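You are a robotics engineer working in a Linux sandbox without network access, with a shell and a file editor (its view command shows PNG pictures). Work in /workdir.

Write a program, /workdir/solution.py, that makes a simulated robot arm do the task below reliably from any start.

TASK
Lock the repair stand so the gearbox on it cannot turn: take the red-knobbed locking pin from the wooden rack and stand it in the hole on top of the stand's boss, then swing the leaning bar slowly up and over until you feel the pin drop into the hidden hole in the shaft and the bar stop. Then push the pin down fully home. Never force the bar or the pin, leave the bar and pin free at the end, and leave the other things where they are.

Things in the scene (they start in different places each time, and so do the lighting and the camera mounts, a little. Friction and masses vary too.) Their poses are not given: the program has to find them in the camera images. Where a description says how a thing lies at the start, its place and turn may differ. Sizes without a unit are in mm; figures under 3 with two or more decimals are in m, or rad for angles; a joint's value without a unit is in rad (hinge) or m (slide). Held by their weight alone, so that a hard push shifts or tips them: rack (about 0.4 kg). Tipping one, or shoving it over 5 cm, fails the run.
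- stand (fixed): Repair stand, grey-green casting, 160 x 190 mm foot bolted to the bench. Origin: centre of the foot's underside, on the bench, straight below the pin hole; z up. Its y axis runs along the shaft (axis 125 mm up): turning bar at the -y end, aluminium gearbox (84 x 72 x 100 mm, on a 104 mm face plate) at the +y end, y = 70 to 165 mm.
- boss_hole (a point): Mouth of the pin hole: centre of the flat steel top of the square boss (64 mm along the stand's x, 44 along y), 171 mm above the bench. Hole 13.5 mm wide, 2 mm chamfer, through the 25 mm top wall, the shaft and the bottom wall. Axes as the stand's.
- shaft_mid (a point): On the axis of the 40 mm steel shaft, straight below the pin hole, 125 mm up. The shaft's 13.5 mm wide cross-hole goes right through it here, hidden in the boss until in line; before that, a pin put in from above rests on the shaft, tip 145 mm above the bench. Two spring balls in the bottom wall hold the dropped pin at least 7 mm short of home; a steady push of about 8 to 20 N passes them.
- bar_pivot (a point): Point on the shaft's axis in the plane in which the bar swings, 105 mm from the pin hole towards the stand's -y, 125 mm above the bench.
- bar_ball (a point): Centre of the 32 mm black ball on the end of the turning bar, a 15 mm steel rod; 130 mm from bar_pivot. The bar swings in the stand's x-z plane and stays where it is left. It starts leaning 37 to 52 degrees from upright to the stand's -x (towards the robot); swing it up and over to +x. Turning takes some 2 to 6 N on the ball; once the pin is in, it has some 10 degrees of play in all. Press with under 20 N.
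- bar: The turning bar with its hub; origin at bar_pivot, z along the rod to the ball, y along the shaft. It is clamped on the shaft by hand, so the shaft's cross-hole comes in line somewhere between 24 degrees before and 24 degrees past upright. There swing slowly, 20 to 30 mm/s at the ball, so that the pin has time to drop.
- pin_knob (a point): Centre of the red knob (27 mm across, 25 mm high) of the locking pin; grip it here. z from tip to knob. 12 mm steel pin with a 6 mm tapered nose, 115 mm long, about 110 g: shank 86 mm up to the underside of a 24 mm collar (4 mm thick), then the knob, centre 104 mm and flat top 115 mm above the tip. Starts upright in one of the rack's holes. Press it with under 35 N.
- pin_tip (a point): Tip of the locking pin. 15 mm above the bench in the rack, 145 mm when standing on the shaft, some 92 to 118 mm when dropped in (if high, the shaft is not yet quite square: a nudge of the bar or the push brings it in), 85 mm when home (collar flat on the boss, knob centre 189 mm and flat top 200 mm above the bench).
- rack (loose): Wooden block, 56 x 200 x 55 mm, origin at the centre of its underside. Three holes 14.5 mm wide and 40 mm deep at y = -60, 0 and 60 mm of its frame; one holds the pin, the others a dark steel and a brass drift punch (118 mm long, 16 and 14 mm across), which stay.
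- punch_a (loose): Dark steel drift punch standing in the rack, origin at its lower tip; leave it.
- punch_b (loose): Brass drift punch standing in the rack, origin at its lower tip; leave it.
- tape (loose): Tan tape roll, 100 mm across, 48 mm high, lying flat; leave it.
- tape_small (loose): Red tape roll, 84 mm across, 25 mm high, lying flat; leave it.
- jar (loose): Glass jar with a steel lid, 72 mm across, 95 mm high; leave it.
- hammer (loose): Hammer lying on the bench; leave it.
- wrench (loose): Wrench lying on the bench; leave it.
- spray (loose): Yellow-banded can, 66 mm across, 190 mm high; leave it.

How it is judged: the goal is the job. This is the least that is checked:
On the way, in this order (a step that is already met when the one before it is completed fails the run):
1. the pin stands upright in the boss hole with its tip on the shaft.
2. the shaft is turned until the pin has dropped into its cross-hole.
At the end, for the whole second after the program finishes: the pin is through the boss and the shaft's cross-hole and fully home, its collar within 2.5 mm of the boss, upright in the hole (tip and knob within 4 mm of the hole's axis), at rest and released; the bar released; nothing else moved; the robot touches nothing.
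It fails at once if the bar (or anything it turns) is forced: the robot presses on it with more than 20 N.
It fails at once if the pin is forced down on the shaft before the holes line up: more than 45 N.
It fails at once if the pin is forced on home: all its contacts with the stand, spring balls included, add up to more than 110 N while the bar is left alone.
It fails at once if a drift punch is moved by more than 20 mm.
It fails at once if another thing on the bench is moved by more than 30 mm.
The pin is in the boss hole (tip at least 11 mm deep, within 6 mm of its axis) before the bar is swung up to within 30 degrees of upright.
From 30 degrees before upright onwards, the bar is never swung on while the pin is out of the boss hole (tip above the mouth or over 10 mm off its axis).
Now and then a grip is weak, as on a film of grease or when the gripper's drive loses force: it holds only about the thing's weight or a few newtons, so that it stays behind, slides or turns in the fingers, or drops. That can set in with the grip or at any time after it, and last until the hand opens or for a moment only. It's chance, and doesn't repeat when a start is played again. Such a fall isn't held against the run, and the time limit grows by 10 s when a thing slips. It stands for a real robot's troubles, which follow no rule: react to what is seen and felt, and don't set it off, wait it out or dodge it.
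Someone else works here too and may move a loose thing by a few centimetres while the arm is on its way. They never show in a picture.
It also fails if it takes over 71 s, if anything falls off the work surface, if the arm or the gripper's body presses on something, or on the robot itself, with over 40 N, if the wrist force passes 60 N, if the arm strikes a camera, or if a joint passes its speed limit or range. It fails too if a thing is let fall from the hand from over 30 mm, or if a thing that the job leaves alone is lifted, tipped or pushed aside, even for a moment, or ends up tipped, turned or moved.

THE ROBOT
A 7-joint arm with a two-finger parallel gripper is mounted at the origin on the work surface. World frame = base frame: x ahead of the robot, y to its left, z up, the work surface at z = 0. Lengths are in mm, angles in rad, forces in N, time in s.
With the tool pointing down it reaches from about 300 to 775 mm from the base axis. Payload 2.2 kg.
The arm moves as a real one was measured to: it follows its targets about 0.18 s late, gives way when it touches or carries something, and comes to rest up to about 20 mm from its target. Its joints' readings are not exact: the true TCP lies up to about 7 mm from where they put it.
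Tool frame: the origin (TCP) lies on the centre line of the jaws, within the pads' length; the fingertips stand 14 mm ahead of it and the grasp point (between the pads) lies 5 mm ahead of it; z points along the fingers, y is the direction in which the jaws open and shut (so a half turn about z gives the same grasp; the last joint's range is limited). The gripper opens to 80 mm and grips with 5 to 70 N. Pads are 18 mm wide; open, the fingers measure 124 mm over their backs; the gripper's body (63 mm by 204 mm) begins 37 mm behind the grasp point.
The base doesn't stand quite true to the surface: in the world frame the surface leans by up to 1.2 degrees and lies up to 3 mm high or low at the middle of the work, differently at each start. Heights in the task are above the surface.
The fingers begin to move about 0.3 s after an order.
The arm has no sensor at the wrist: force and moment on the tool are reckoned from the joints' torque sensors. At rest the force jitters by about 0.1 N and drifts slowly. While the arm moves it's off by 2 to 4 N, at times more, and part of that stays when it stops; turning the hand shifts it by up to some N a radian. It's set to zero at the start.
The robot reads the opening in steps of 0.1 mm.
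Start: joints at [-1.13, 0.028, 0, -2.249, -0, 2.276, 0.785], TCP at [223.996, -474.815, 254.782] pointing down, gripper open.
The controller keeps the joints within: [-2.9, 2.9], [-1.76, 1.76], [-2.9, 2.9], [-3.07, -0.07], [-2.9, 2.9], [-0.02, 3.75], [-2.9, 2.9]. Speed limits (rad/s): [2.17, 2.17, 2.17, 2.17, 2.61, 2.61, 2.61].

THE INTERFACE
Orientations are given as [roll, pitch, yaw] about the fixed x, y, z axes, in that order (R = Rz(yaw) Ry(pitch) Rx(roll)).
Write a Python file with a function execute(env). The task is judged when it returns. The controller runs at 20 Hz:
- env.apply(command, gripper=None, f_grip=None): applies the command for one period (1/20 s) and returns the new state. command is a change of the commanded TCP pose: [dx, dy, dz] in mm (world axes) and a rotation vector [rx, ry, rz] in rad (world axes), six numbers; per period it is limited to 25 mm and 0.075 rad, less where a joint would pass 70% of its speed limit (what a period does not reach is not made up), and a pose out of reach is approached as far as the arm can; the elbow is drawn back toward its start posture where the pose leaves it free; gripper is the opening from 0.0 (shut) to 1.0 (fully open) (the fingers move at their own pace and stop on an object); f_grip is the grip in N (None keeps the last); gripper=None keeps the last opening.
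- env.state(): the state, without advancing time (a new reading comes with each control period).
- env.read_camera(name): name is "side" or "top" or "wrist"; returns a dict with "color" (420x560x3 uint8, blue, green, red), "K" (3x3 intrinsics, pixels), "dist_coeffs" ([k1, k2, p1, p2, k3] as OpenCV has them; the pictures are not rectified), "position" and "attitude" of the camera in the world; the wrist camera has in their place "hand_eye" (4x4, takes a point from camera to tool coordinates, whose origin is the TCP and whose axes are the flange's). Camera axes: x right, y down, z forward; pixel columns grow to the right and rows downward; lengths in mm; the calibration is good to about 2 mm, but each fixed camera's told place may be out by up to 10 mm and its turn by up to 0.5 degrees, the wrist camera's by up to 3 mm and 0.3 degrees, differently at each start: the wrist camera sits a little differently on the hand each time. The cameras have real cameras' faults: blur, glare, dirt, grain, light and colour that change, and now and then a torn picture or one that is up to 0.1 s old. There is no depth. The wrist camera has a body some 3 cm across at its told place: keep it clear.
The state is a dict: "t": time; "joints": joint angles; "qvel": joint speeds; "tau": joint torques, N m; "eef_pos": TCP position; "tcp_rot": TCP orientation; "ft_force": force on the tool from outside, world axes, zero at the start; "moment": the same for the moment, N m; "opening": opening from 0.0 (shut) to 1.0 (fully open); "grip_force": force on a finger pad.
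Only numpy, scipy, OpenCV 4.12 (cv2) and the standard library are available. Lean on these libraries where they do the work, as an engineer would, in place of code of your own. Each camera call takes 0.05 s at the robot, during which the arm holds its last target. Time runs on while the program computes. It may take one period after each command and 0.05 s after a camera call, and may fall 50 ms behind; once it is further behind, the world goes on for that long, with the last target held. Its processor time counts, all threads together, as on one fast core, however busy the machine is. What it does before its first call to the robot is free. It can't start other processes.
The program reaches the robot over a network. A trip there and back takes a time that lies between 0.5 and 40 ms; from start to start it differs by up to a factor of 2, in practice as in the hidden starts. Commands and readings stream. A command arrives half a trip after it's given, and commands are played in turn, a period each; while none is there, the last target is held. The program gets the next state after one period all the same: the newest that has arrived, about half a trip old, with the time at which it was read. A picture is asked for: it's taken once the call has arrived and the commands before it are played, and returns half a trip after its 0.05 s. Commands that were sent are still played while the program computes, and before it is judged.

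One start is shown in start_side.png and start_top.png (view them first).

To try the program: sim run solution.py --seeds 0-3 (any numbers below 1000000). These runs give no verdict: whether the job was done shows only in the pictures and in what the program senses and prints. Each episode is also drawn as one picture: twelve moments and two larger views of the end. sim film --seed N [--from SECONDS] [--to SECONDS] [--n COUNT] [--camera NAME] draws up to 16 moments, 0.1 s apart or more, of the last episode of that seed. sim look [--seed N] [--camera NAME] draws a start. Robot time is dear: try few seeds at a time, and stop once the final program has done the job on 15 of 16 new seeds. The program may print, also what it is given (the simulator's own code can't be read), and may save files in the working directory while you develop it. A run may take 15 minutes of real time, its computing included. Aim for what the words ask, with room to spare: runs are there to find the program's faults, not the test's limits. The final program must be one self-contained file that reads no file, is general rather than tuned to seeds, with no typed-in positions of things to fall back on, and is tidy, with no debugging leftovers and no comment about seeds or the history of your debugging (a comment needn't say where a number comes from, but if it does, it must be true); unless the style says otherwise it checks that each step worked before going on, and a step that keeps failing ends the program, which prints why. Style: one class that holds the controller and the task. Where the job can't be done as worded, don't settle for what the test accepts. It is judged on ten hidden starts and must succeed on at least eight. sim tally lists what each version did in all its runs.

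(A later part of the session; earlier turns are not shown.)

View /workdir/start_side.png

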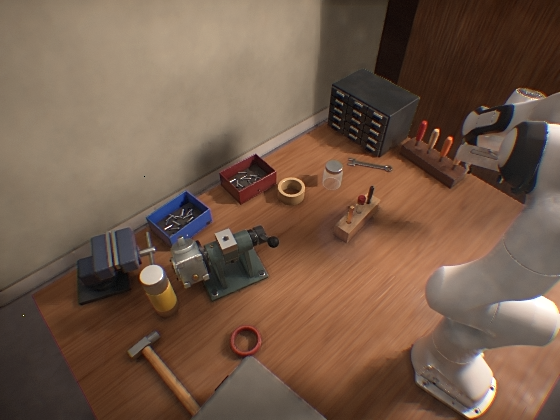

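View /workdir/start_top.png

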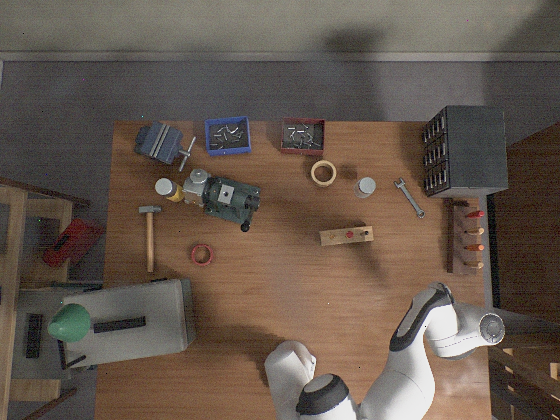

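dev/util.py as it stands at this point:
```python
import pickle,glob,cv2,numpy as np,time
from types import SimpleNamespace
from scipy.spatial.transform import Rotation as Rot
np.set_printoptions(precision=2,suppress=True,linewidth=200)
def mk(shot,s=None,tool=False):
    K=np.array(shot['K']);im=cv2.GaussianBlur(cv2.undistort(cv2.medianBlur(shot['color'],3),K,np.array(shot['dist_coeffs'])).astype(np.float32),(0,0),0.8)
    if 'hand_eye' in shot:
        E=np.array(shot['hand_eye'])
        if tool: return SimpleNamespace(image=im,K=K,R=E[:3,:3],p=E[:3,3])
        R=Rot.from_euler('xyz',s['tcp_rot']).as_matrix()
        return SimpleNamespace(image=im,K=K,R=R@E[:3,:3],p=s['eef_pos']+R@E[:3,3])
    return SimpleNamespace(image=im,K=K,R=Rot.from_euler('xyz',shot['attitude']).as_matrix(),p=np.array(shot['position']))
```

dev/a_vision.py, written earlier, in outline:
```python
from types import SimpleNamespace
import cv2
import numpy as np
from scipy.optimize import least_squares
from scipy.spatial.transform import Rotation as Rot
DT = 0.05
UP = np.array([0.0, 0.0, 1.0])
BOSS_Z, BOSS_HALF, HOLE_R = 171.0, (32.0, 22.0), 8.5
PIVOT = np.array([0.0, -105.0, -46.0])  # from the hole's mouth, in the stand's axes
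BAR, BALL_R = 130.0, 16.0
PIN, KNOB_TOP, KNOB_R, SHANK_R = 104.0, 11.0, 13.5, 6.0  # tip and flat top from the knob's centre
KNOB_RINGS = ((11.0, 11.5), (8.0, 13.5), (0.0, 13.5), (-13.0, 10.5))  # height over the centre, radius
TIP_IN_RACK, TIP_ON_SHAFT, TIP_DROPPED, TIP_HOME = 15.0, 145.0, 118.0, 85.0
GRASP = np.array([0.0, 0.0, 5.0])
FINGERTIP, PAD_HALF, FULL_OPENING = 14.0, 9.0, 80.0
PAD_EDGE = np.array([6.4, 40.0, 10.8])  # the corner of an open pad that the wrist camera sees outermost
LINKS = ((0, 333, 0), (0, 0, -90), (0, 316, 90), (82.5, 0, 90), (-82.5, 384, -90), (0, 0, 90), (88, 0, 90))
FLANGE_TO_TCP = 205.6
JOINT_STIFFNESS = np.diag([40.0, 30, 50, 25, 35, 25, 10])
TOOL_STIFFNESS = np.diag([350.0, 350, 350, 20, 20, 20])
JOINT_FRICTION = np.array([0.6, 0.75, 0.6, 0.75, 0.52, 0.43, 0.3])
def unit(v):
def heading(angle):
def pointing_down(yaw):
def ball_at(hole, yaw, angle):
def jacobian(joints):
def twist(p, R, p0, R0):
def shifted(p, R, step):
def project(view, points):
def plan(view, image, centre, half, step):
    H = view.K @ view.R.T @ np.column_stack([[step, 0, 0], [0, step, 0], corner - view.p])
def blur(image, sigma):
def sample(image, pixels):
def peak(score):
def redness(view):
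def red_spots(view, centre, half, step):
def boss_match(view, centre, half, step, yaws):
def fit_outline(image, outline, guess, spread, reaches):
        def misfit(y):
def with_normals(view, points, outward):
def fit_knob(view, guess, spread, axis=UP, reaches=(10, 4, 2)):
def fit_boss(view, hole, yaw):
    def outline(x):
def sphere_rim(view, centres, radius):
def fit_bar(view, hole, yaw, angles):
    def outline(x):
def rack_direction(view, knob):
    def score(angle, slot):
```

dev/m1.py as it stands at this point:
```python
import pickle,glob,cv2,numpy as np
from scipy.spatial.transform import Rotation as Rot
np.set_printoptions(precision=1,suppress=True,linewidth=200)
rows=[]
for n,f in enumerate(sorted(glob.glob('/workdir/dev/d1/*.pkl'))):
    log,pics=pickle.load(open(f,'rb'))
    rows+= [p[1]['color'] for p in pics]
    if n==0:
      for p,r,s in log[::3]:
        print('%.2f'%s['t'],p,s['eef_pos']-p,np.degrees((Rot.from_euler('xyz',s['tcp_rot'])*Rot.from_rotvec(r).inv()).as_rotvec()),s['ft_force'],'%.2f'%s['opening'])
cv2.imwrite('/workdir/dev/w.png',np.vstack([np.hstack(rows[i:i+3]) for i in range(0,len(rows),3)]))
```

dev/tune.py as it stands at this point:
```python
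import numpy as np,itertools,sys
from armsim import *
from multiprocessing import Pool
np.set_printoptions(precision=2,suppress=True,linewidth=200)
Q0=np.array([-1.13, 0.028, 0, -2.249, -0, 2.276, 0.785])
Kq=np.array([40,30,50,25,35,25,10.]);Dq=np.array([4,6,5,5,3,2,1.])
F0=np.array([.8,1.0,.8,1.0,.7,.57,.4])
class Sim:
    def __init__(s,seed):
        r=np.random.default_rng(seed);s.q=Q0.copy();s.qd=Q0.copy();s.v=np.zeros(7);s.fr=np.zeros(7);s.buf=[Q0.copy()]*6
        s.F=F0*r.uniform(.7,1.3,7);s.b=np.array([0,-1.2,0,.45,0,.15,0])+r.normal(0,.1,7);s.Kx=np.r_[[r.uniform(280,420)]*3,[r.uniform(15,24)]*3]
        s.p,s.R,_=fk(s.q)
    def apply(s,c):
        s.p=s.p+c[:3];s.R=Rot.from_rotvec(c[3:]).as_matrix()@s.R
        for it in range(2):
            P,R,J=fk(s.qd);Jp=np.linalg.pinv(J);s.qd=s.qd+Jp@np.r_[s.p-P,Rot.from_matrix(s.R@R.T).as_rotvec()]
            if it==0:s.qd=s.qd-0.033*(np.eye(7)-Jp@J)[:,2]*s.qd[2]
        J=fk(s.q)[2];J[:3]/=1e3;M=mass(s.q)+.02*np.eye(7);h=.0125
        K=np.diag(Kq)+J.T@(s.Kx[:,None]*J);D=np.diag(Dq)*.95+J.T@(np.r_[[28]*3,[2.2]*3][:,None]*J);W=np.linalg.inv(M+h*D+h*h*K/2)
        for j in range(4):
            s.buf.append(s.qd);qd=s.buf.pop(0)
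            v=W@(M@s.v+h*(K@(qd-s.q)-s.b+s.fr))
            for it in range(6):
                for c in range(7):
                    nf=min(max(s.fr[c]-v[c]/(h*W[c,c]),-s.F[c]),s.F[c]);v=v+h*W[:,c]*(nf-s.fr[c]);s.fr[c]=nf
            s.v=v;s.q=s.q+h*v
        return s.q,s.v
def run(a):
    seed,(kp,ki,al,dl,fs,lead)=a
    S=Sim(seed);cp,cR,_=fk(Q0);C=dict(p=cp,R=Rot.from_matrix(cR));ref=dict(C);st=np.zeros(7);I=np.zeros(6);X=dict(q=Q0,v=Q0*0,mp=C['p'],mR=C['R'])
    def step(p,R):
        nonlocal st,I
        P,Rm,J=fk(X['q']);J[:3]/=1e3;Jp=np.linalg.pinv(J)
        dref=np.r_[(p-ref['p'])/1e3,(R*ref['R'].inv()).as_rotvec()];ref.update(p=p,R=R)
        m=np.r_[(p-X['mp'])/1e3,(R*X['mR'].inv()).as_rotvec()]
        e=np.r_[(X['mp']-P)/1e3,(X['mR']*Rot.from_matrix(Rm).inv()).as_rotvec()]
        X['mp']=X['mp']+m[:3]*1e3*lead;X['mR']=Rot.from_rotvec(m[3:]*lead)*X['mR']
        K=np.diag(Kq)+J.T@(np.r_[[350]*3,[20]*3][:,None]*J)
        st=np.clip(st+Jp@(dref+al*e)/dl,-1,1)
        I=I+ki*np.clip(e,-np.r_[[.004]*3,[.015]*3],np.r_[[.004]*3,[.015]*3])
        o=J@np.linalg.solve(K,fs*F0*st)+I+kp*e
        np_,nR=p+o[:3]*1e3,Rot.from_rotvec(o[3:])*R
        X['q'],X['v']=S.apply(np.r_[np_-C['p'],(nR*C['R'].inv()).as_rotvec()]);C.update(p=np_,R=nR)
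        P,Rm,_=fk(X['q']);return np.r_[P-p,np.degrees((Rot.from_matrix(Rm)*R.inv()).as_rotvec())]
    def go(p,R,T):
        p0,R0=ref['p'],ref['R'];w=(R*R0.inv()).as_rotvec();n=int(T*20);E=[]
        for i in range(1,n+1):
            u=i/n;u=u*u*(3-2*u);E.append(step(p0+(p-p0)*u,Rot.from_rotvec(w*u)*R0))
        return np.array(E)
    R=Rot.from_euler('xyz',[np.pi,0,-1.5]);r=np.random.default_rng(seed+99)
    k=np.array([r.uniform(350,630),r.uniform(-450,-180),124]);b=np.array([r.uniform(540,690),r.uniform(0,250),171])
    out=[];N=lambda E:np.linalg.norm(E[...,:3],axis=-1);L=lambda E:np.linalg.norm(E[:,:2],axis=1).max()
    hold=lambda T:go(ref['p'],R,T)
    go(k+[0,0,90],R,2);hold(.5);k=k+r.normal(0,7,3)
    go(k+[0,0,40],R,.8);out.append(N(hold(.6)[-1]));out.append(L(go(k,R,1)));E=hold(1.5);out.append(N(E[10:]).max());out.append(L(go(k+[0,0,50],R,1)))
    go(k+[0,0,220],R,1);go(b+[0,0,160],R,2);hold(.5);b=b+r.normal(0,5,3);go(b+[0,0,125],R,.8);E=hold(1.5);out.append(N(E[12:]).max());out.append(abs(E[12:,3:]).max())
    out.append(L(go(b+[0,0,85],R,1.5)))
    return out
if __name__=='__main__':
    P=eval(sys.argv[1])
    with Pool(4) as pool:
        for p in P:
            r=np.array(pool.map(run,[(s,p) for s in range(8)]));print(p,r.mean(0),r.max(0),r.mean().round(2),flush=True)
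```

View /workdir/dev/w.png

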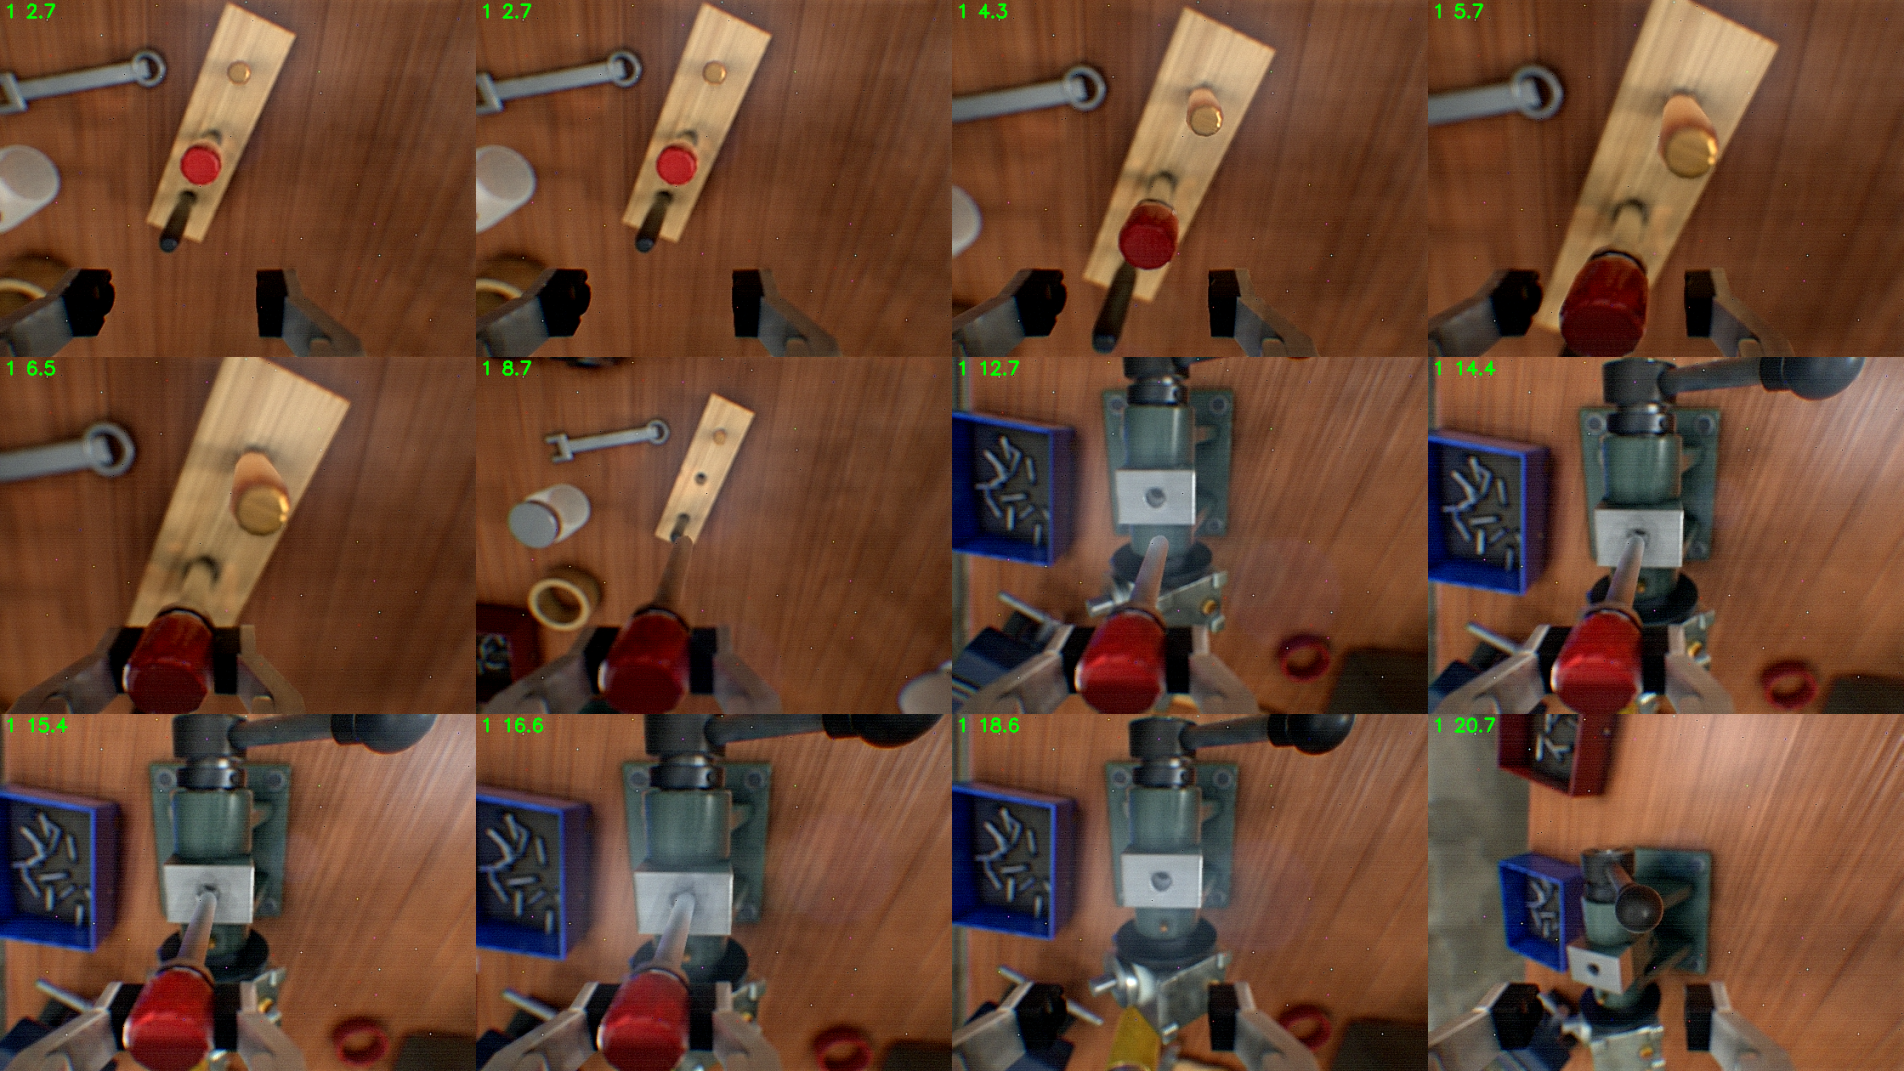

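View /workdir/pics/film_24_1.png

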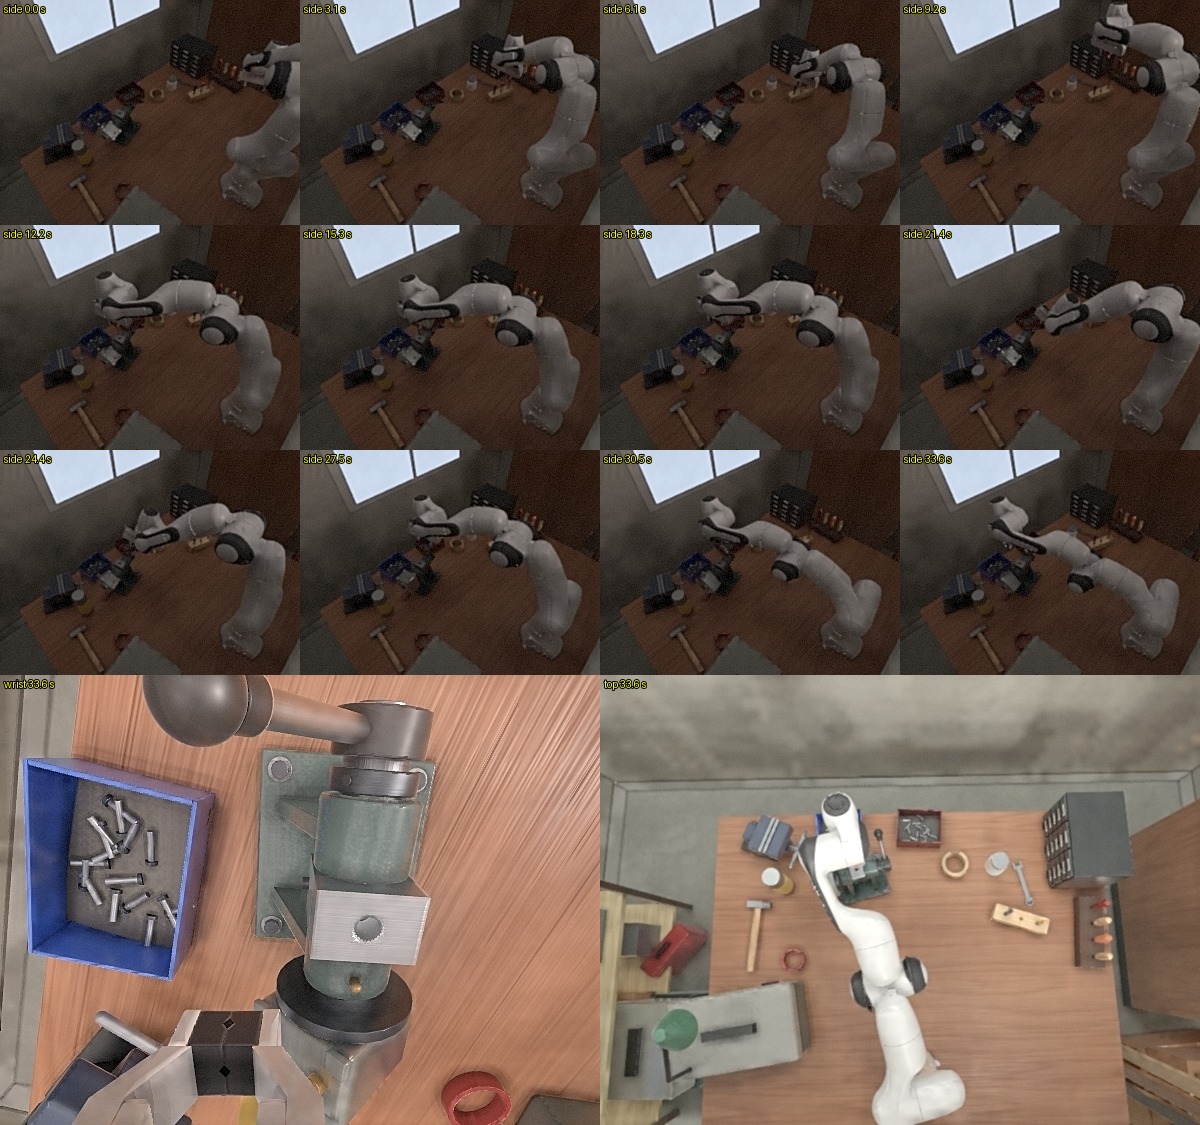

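```bash
cd /workdir/dev; cat >> util.py <<'E'
def views(seed,t0=0,t1=99,name='wrist',tool=False):
    log,pics=pickle.load(open(f'/workdir/dev/logs/s{seed}.pkl','rb'));out=[]
    for n,r,st,m in pics:
        if n==name and t0<=st['t']<=t1:
            r=dict(r)
            if n=='wrist': E=np.array(r['hand_eye']);E[:3,3]+=m;r['hand_eye']=E
            v=mk(r,st,tool);v.st=st;out.append(v)
    return out
def tile(v,c,h=60,z=4,px=None,g=1):
    c=np.clip(np.array(c).astype(int),h,[560-h,420-h]);im=(255*(cv2.resize(v.image[c[1]-h:c[1]+h,c[0]-h:c[0]+h],None,fx=z,fy=z,interpolation=cv2.INTER_CUBIC).clip(0,255)/255)**g).astype(np.uint8)
    if px is not None:
        for p in (px-c+h+.5)*z: cv2.circle(im,tuple(p.astype(int).tolist()),1,(0,255,0),-1)
    cv2.putText(im,'%.1f'%v.st['t'],(5,20),0,.6,(255,255,0),2)
    return im
def sheet(T,n=4):
    T=list(T)
    while len(T)%n:T.append(T[0]*0)
    cv2.imwrite('/workdir/dev/w.png',np.vstack([np.hstack(T[i:i+n]) for i in range(0,len(T),n)]))
E
cat > t2.py <<'E'
from util import *
from a_vision import *
import a_vision as A
from scipy.optimize import minimize
T=[]
for s,ts in ((0,(6.6,9.6,12.9,15.1)),(1,(5.7,8.7,12.7,15.4))):
    for t in ts:
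        v=views(s,t-.11,t+.11,tool=True)[0]
        ax=np.array([[0,0,z] for z in (-11,0,14,18,104)],float)
        T.append(tile(v,(220,300),120,2,project(v,ax),1 if s==0 else .6))
sheet(T)
for s,g in ((0,[478,-310,120.]),(1,[517,-401,120.])):
    for v in views(s,2,6.7):
        for z in (114,118,122,126):
            x=np.array(g);x[2]=z
            m,pl=red_spots(v,x+3*UP,(30,30),2.)
            x,sh=fit_knob(v,pl[peak(m)]-3*UP,np.array([20,20,.01]));print(s,'%.1f'%v.st['t'],x,round(sh,2),end=' | ')
        print(fit_knob(v,x,np.array([20,20,20]))[0])
E
python3 t2.py
```

View /workdir/dev/w.png

```text
0 2.7 [ 477.08 -313.38  114.  ] 0.75 | 0 2.7 [ 475.93 -314.5   118.  ] 0.73 | 0 2.7 [ 475.96 -316.88  122.  ] 0.44 | 0 2.7 [ 472.93 -317.3   126.  ] 0.58 | [ 479.53 -309.02  102.9 ]
0 2.8 [ 476.75 -314.01  114.  ] 0.81 | 0 2.8 [ 476.15 -315.73  118.  ] 0.54 | 0 2.8 [ 473.86 -316.07  122.  ] 0.6 | 0 2.8 [ 473.59 -319.47  126.  ] 0.44 | [ 478.76 -310.27  104.27]
0 4.6 [ 478.51 -309.44  114.  ] 0.85 | 0 4.6 [ 469.79 -317.46  118.  ] 0.42 | 0 4.6 [ 469.02 -318.58  122.  ] 0.35 | 0 4.6 [ 468.44 -319.57  126.  ] 0.38 | [ 466.48 -324.43  139.7 ]
0 6.6 [ 490.47 -285.45  114.  ] 0.46 | 0 6.6 [ 488.31 -280.08  118.  ] 0.44 | 0 6.6 [ 487.03 -284.42  122.  ] 0.31 | 0 6.6 [ 488.  -289.5  126. ] 0.38 | [ 488.6  -290.26  127.1 ]
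1 2.7 [ 516.63 -405.32  114.  ] 0.56 | 1 2.7 [ 515.87 -406.93  118.  ] 0.44 | 1 2.7 [ 515.21 -408.49  122.  ] 0.35 | 1 2.7 [ 514.35 -409.85  126.  ] 0.31 | [ 518.46 -400.52  101.09]
1 2.7 [ 516.57 -405.57  114.  ] 0.67 | 1 2.7 [ 516.24 -407.49  118.  ] 0.56 | 1 2.7 [ 515.83 -409.34  122.  ] 0.52 | 1 2.7 [ 514.95 -410.75  126.  ] 0.5 | [ 518.14 -401.21  102.67]
1 4.3 [ 517.51 -400.11  114.  ] 0.62 | 1 4.3 [ 516.88 -403.16  118.  ] 0.62 | 1 4.3 [ 516.71 -406.27  122.  ] 0.67 | 1 4.3 [ 514.83 -408.43  126.  ] 0.48 | [ 517.69 -399.45  113.13]
1 5.7 [ 517.9  -395.77  114.  ] 0.46 | 1 5.7 [ 518.28 -399.28  118.  ] 0.4 | 1 5.7 [ 516.36 -406.4   122.  ] 0.52 | 1 5.7 [ 516.08 -409.23  126.  ] 0.58 | [ 516.59 -407.05  122.9 ]
1 6.5 [ 519.28 -395.41  114.  ] 0.31 | 1 6.5 [ 520.57 -399.06  118.  ] 0.48 | 1 6.5 [ 519.53 -405.99  122.  ] 0.48 | 1 6.5 [ 518.34 -409.02  126.  ] 0.52 | [ 519.69 -406.84  123.44]
```

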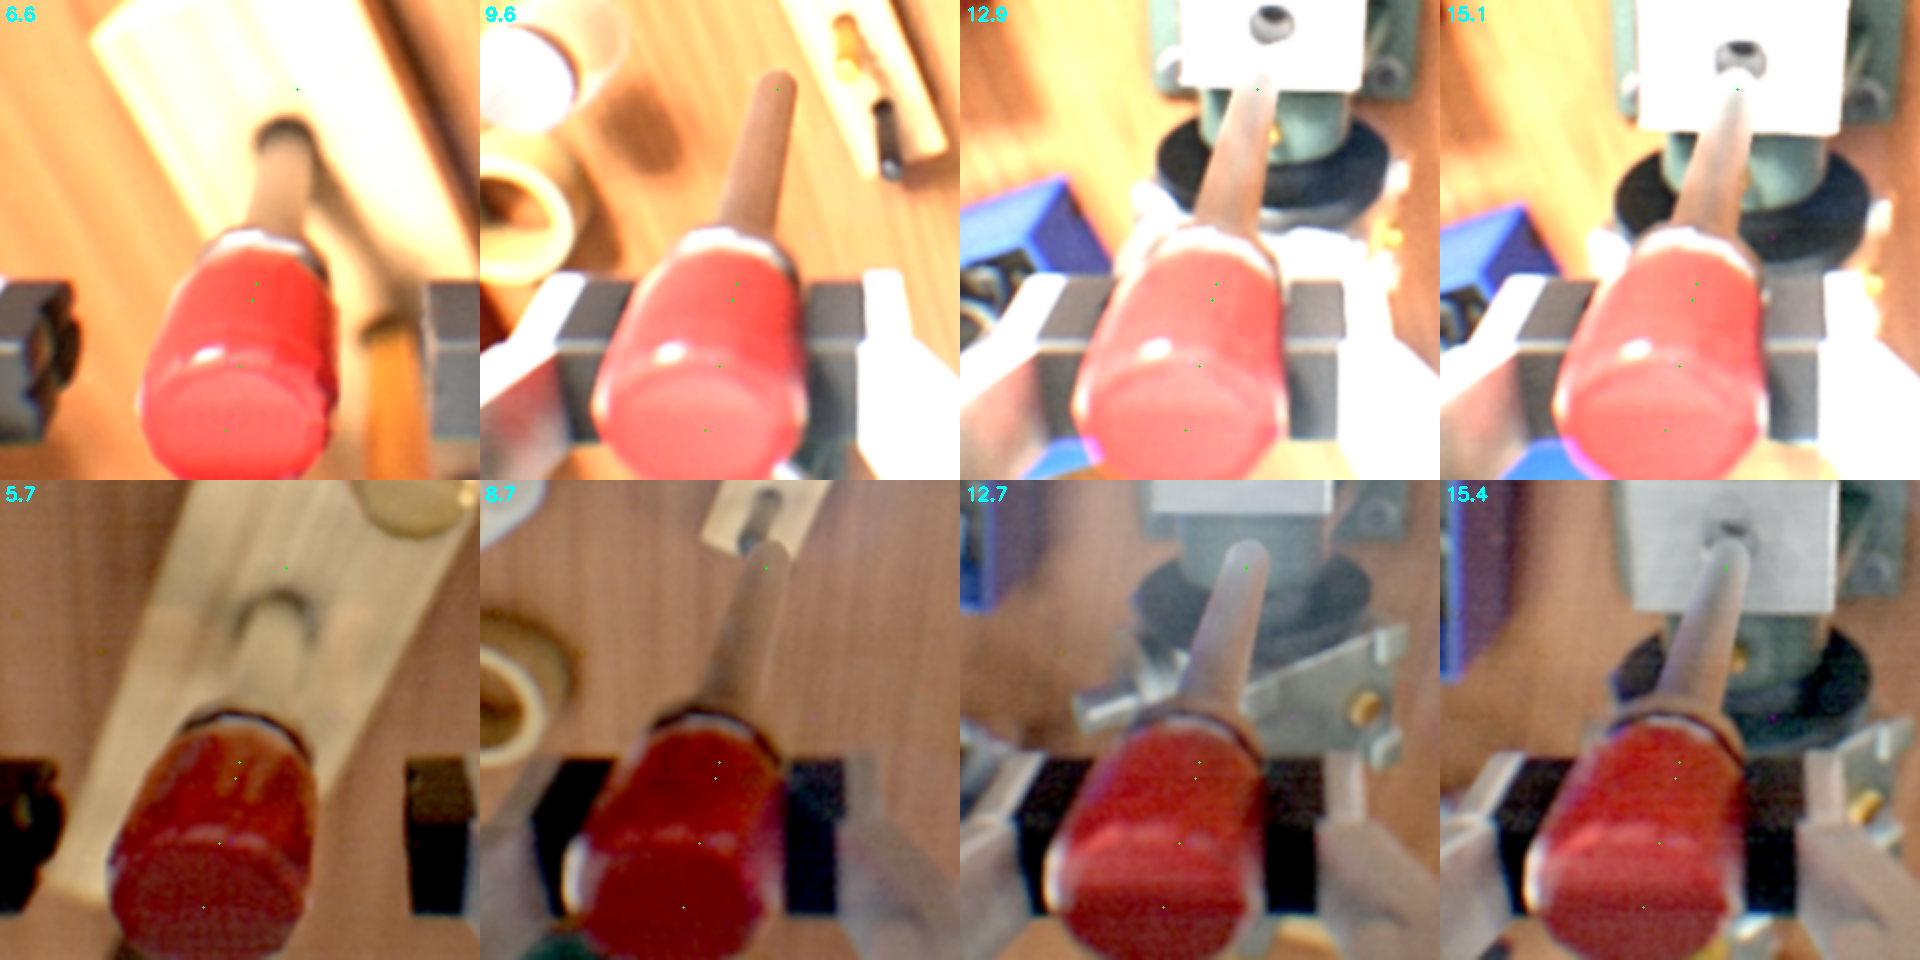

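```bash
cd /workdir/dev; export OMP_NUM_THREADS=1; python3 - <<'E'
s=open('tune.py').read()
s=s.replace("seed,(kp,ki,al,dl,fs,lead)=a","seed,(kp,ki,al,dl,fs,lead,nd)=a;H=[]")
s=s.replace("m=np.r_[(p-X['mp'])/1e3,(R*X['mR'].inv()).as_rotvec()]","H.append((p,R));pp,RR=H[max(0,len(H)-1-nd)];m=np.r_[(pp-X['mp'])/1e3,(RR*X['mR'].inv()).as_rotvec()]")
s=s.replace("out.append(L(go(k,R,1)));E=hold(1.5);","out.append(L(go(k,R,1)));E=hold(1.5);out.append(-E[:,2].min());")
open('tune.py','w').write(s)
E
python3 tune.py "[(kp,.06,.14,.004,.75,ld,nd) for kp in (.2,.45) for ld,nd in ((.28,0),(.35,1),(.45,1),(.45,2),(.6,2),(.8,2),(.8,3))]+[(.3,.04,.1,.003,.75,.55,2),(.3,.06,.1,.003,.65,.55,2)]"; cat > t3.py <<'E'
from util import *
for f in sorted(glob.glob('d1/*.pkl')):
    log,_=pickle.load(open(f,'rb'));g=np.array([l[0] for l in log]);p=np.array([l[2]['eef_pos'] for l in log])
    for nd in (0,1,2,3):
        o=[]
        for a in (.25,.3,.35,.45,.55,.7,.9):
            m=g[0];M=[]
            for i in range(len(g)): m=m+a*(g[max(0,i-nd)]-m);M.append(m)
            o.append(np.std((p-M)[:220],0))
        print(nd,*o)
E
python3 t3.py
```

```text
(0.2, 0.06, 0.14, 0.004, 0.75, 0.28, 0) [1.63 1.59 1.89 1.55 1.31 1.39 0.2  0.9 ] [3.34 3.01 2.23 2.62 2.11 2.56 0.31 1.61] 1.31
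(0.2, 0.06, 0.14, 0.004, 0.75, 0.35, 1) [1.65 1.54 1.47 1.58 1.44 1.52 0.2  0.83] [3.13 2.84 1.95 2.4  2.18 2.43 0.31 1.34] 1.28
(0.2, 0.06, 0.14, 0.004, 0.75, 0.45, 1) [1.79 1.64 2.62 2.14 1.24 1.65 0.19 0.92] [3.53 2.97 2.98 3.19 2.15 3.3  0.3  1.57] 1.52
(0.2, 0.06, 0.14, 0.004, 0.75, 0.45, 2) [1.61 1.45 0.81 1.28 1.38 1.69 0.22 0.8 ] [2.79 2.44 1.44 2.02 2.1  2.1  0.31 1.01] 1.15
(0.2, 0.06, 0.14, 0.004, 0.75, 0.6, 2) [1.79 1.65 1.92 1.88 1.35 1.61 0.19 0.86] [3.33 2.89 2.39 2.73 2.33 2.65 0.3  1.5 ] 1.41
(0.2, 0.06, 0.14, 0.004, 0.75, 0.8, 2) [1.87 1.68 2.68 2.28 1.25 1.73 0.18 0.94] [3.54 2.91 3.05 3.26 2.13 3.42 0.3  1.56] 1.58
(0.2, 0.06, 0.14, 0.004, 0.75, 0.8, 3) [1.52 1.45 0.8  1.29 1.34 1.71 0.21 0.79] [2.83 2.4  1.5  2.04 1.84 2.09 0.31 0.98] 1.14
(0.45, 0.06, 0.14, 0.004, 0.75, 0.28, 0) [1.22 1.34 1.01 1.09 1.27 1.24 0.2  0.78] [3.07 2.67 1.63 1.86 1.71 1.98 0.29 1.2 ] 1.02
(0.45, 0.06, 0.14, 0.004, 0.75, 0.35, 1) [1.32 1.34 0.79 1.   1.21 1.31 0.17 0.86] [2.92 2.6  1.45 1.75 1.63 1.89 0.28 1.16] 1.0
(0.45, 0.06, 0.14, 0.004, 0.75, 0.45, 1) [1.37 1.35 1.82 1.75 1.06 1.46 0.17 0.77] [3.22 2.82 2.31 2.45 1.68 2.57 0.28 1.4 ] 1.22
(0.45, 0.06, 0.14, 0.004, 0.75, 0.45, 2) [1.36 1.31 0.32 0.87 1.1  1.37 0.2  0.86] [2.59 2.33 0.96 1.31 1.57 2.   0.29 1.23] 0.92
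(0.45, 0.06, 0.14, 0.004, 0.75, 0.6, 2) [1.48 1.44 1.31 1.32 1.21 1.57 0.18 0.81] [3.04 2.74 1.92 2.11 1.71 2.32 0.28 1.22] 1.17
(0.45, 0.06, 0.14, 0.004, 0.75, 0.8, 2) [1.45 1.4  1.94 1.9  1.03 1.56 0.18 0.78] [3.18 2.84 2.41 2.53 1.6  2.74 0.27 1.36] 1.28
(0.45, 0.06, 0.14, 0.004, 0.75, 0.8, 3) [1.36 1.29 0.38 0.9  1.11 1.52 0.19 0.83] [2.56 2.31 1.1  1.42 1.66 2.16 0.28 1.13] 0.95
(0.3, 0.04, 0.1, 0.003, 0.75, 0.55, 2) [1.74 1.65 1.42 1.41 1.29 1.5  0.2  0.87] [3.67 3.01 1.81 1.98 1.81 1.89 0.28 1.33] 1.26
(0.3, 0.06, 0.1, 0.003, 0.65, 0.55, 2) [1.83 1.7  1.34 1.38 1.41 1.45 0.19 0.83] [3.37 2.93 1.93 2.3  2.23 2.33 0.31 1.16] 1.27
0 [3.74 5.19 5.8 ] [5.29 6.62 7.24] [6.51 8.02 8.44] [ 8.19 10.15 10.17] [ 9.28 11.59 11.33] [10.35 13.03 12.47] [11.22 14.21 13.41]
1 [2.36 4.29 3.71] [3.12 4.09 4.65] [4.1  4.86 5.67] [5.63 6.61 7.3 ] [6.67 7.95 8.42] [7.7  9.32 9.54] [ 8.54 10.48 10.48]
2 [3.54 6.23 3.34] [2.65 4.34 2.91] [2.63 3.49 3.32] [3.46 3.72 4.56] [4.29 4.63 5.58] [5.19 5.79 6.65] [5.98 6.86 7.55]
3 [5.9  9.39 5.1 ] [4.46 7.09 3.62] [3.57 5.51 2.8 ] [2.84 3.7  2.58] [2.85 3.06 3.11] [3.25 3.15 3.94] [3.77 3.73 4.74]
0 [4.88 6.82 5.56] [6.32 9.39 6.94] [ 7.54 11.73  8.11] [ 9.3  15.16  9.82] [10.47 17.44 10.97] [11.61 19.68 12.11] [12.55 21.52 13.05]
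1 [3.79 5.33 3.66] [4.29 5.09 4.44] [5.13 6.56 5.4 ] [6.62 9.55 6.97] [ 7.68 11.72  8.08] [ 8.76 13.9   9.19] [ 9.66 15.72 10.12]
2 [4.88 8.88 3.66] [3.99 5.74 3.01] [3.88 4.24 3.23] [4.51 4.74 4.32] [5.27 6.35 5.29] [6.16 8.3  6.32] [ 6.95 10.02  7.22]
3 [ 7.23 14.07  5.54] [ 5.71 10.45  4.04] [4.8  7.91 3.15] [4.05 4.88 2.66] [4.  3.7 3. ] [4.3  3.85 3.72] [4.77 4.89 4.47]
```

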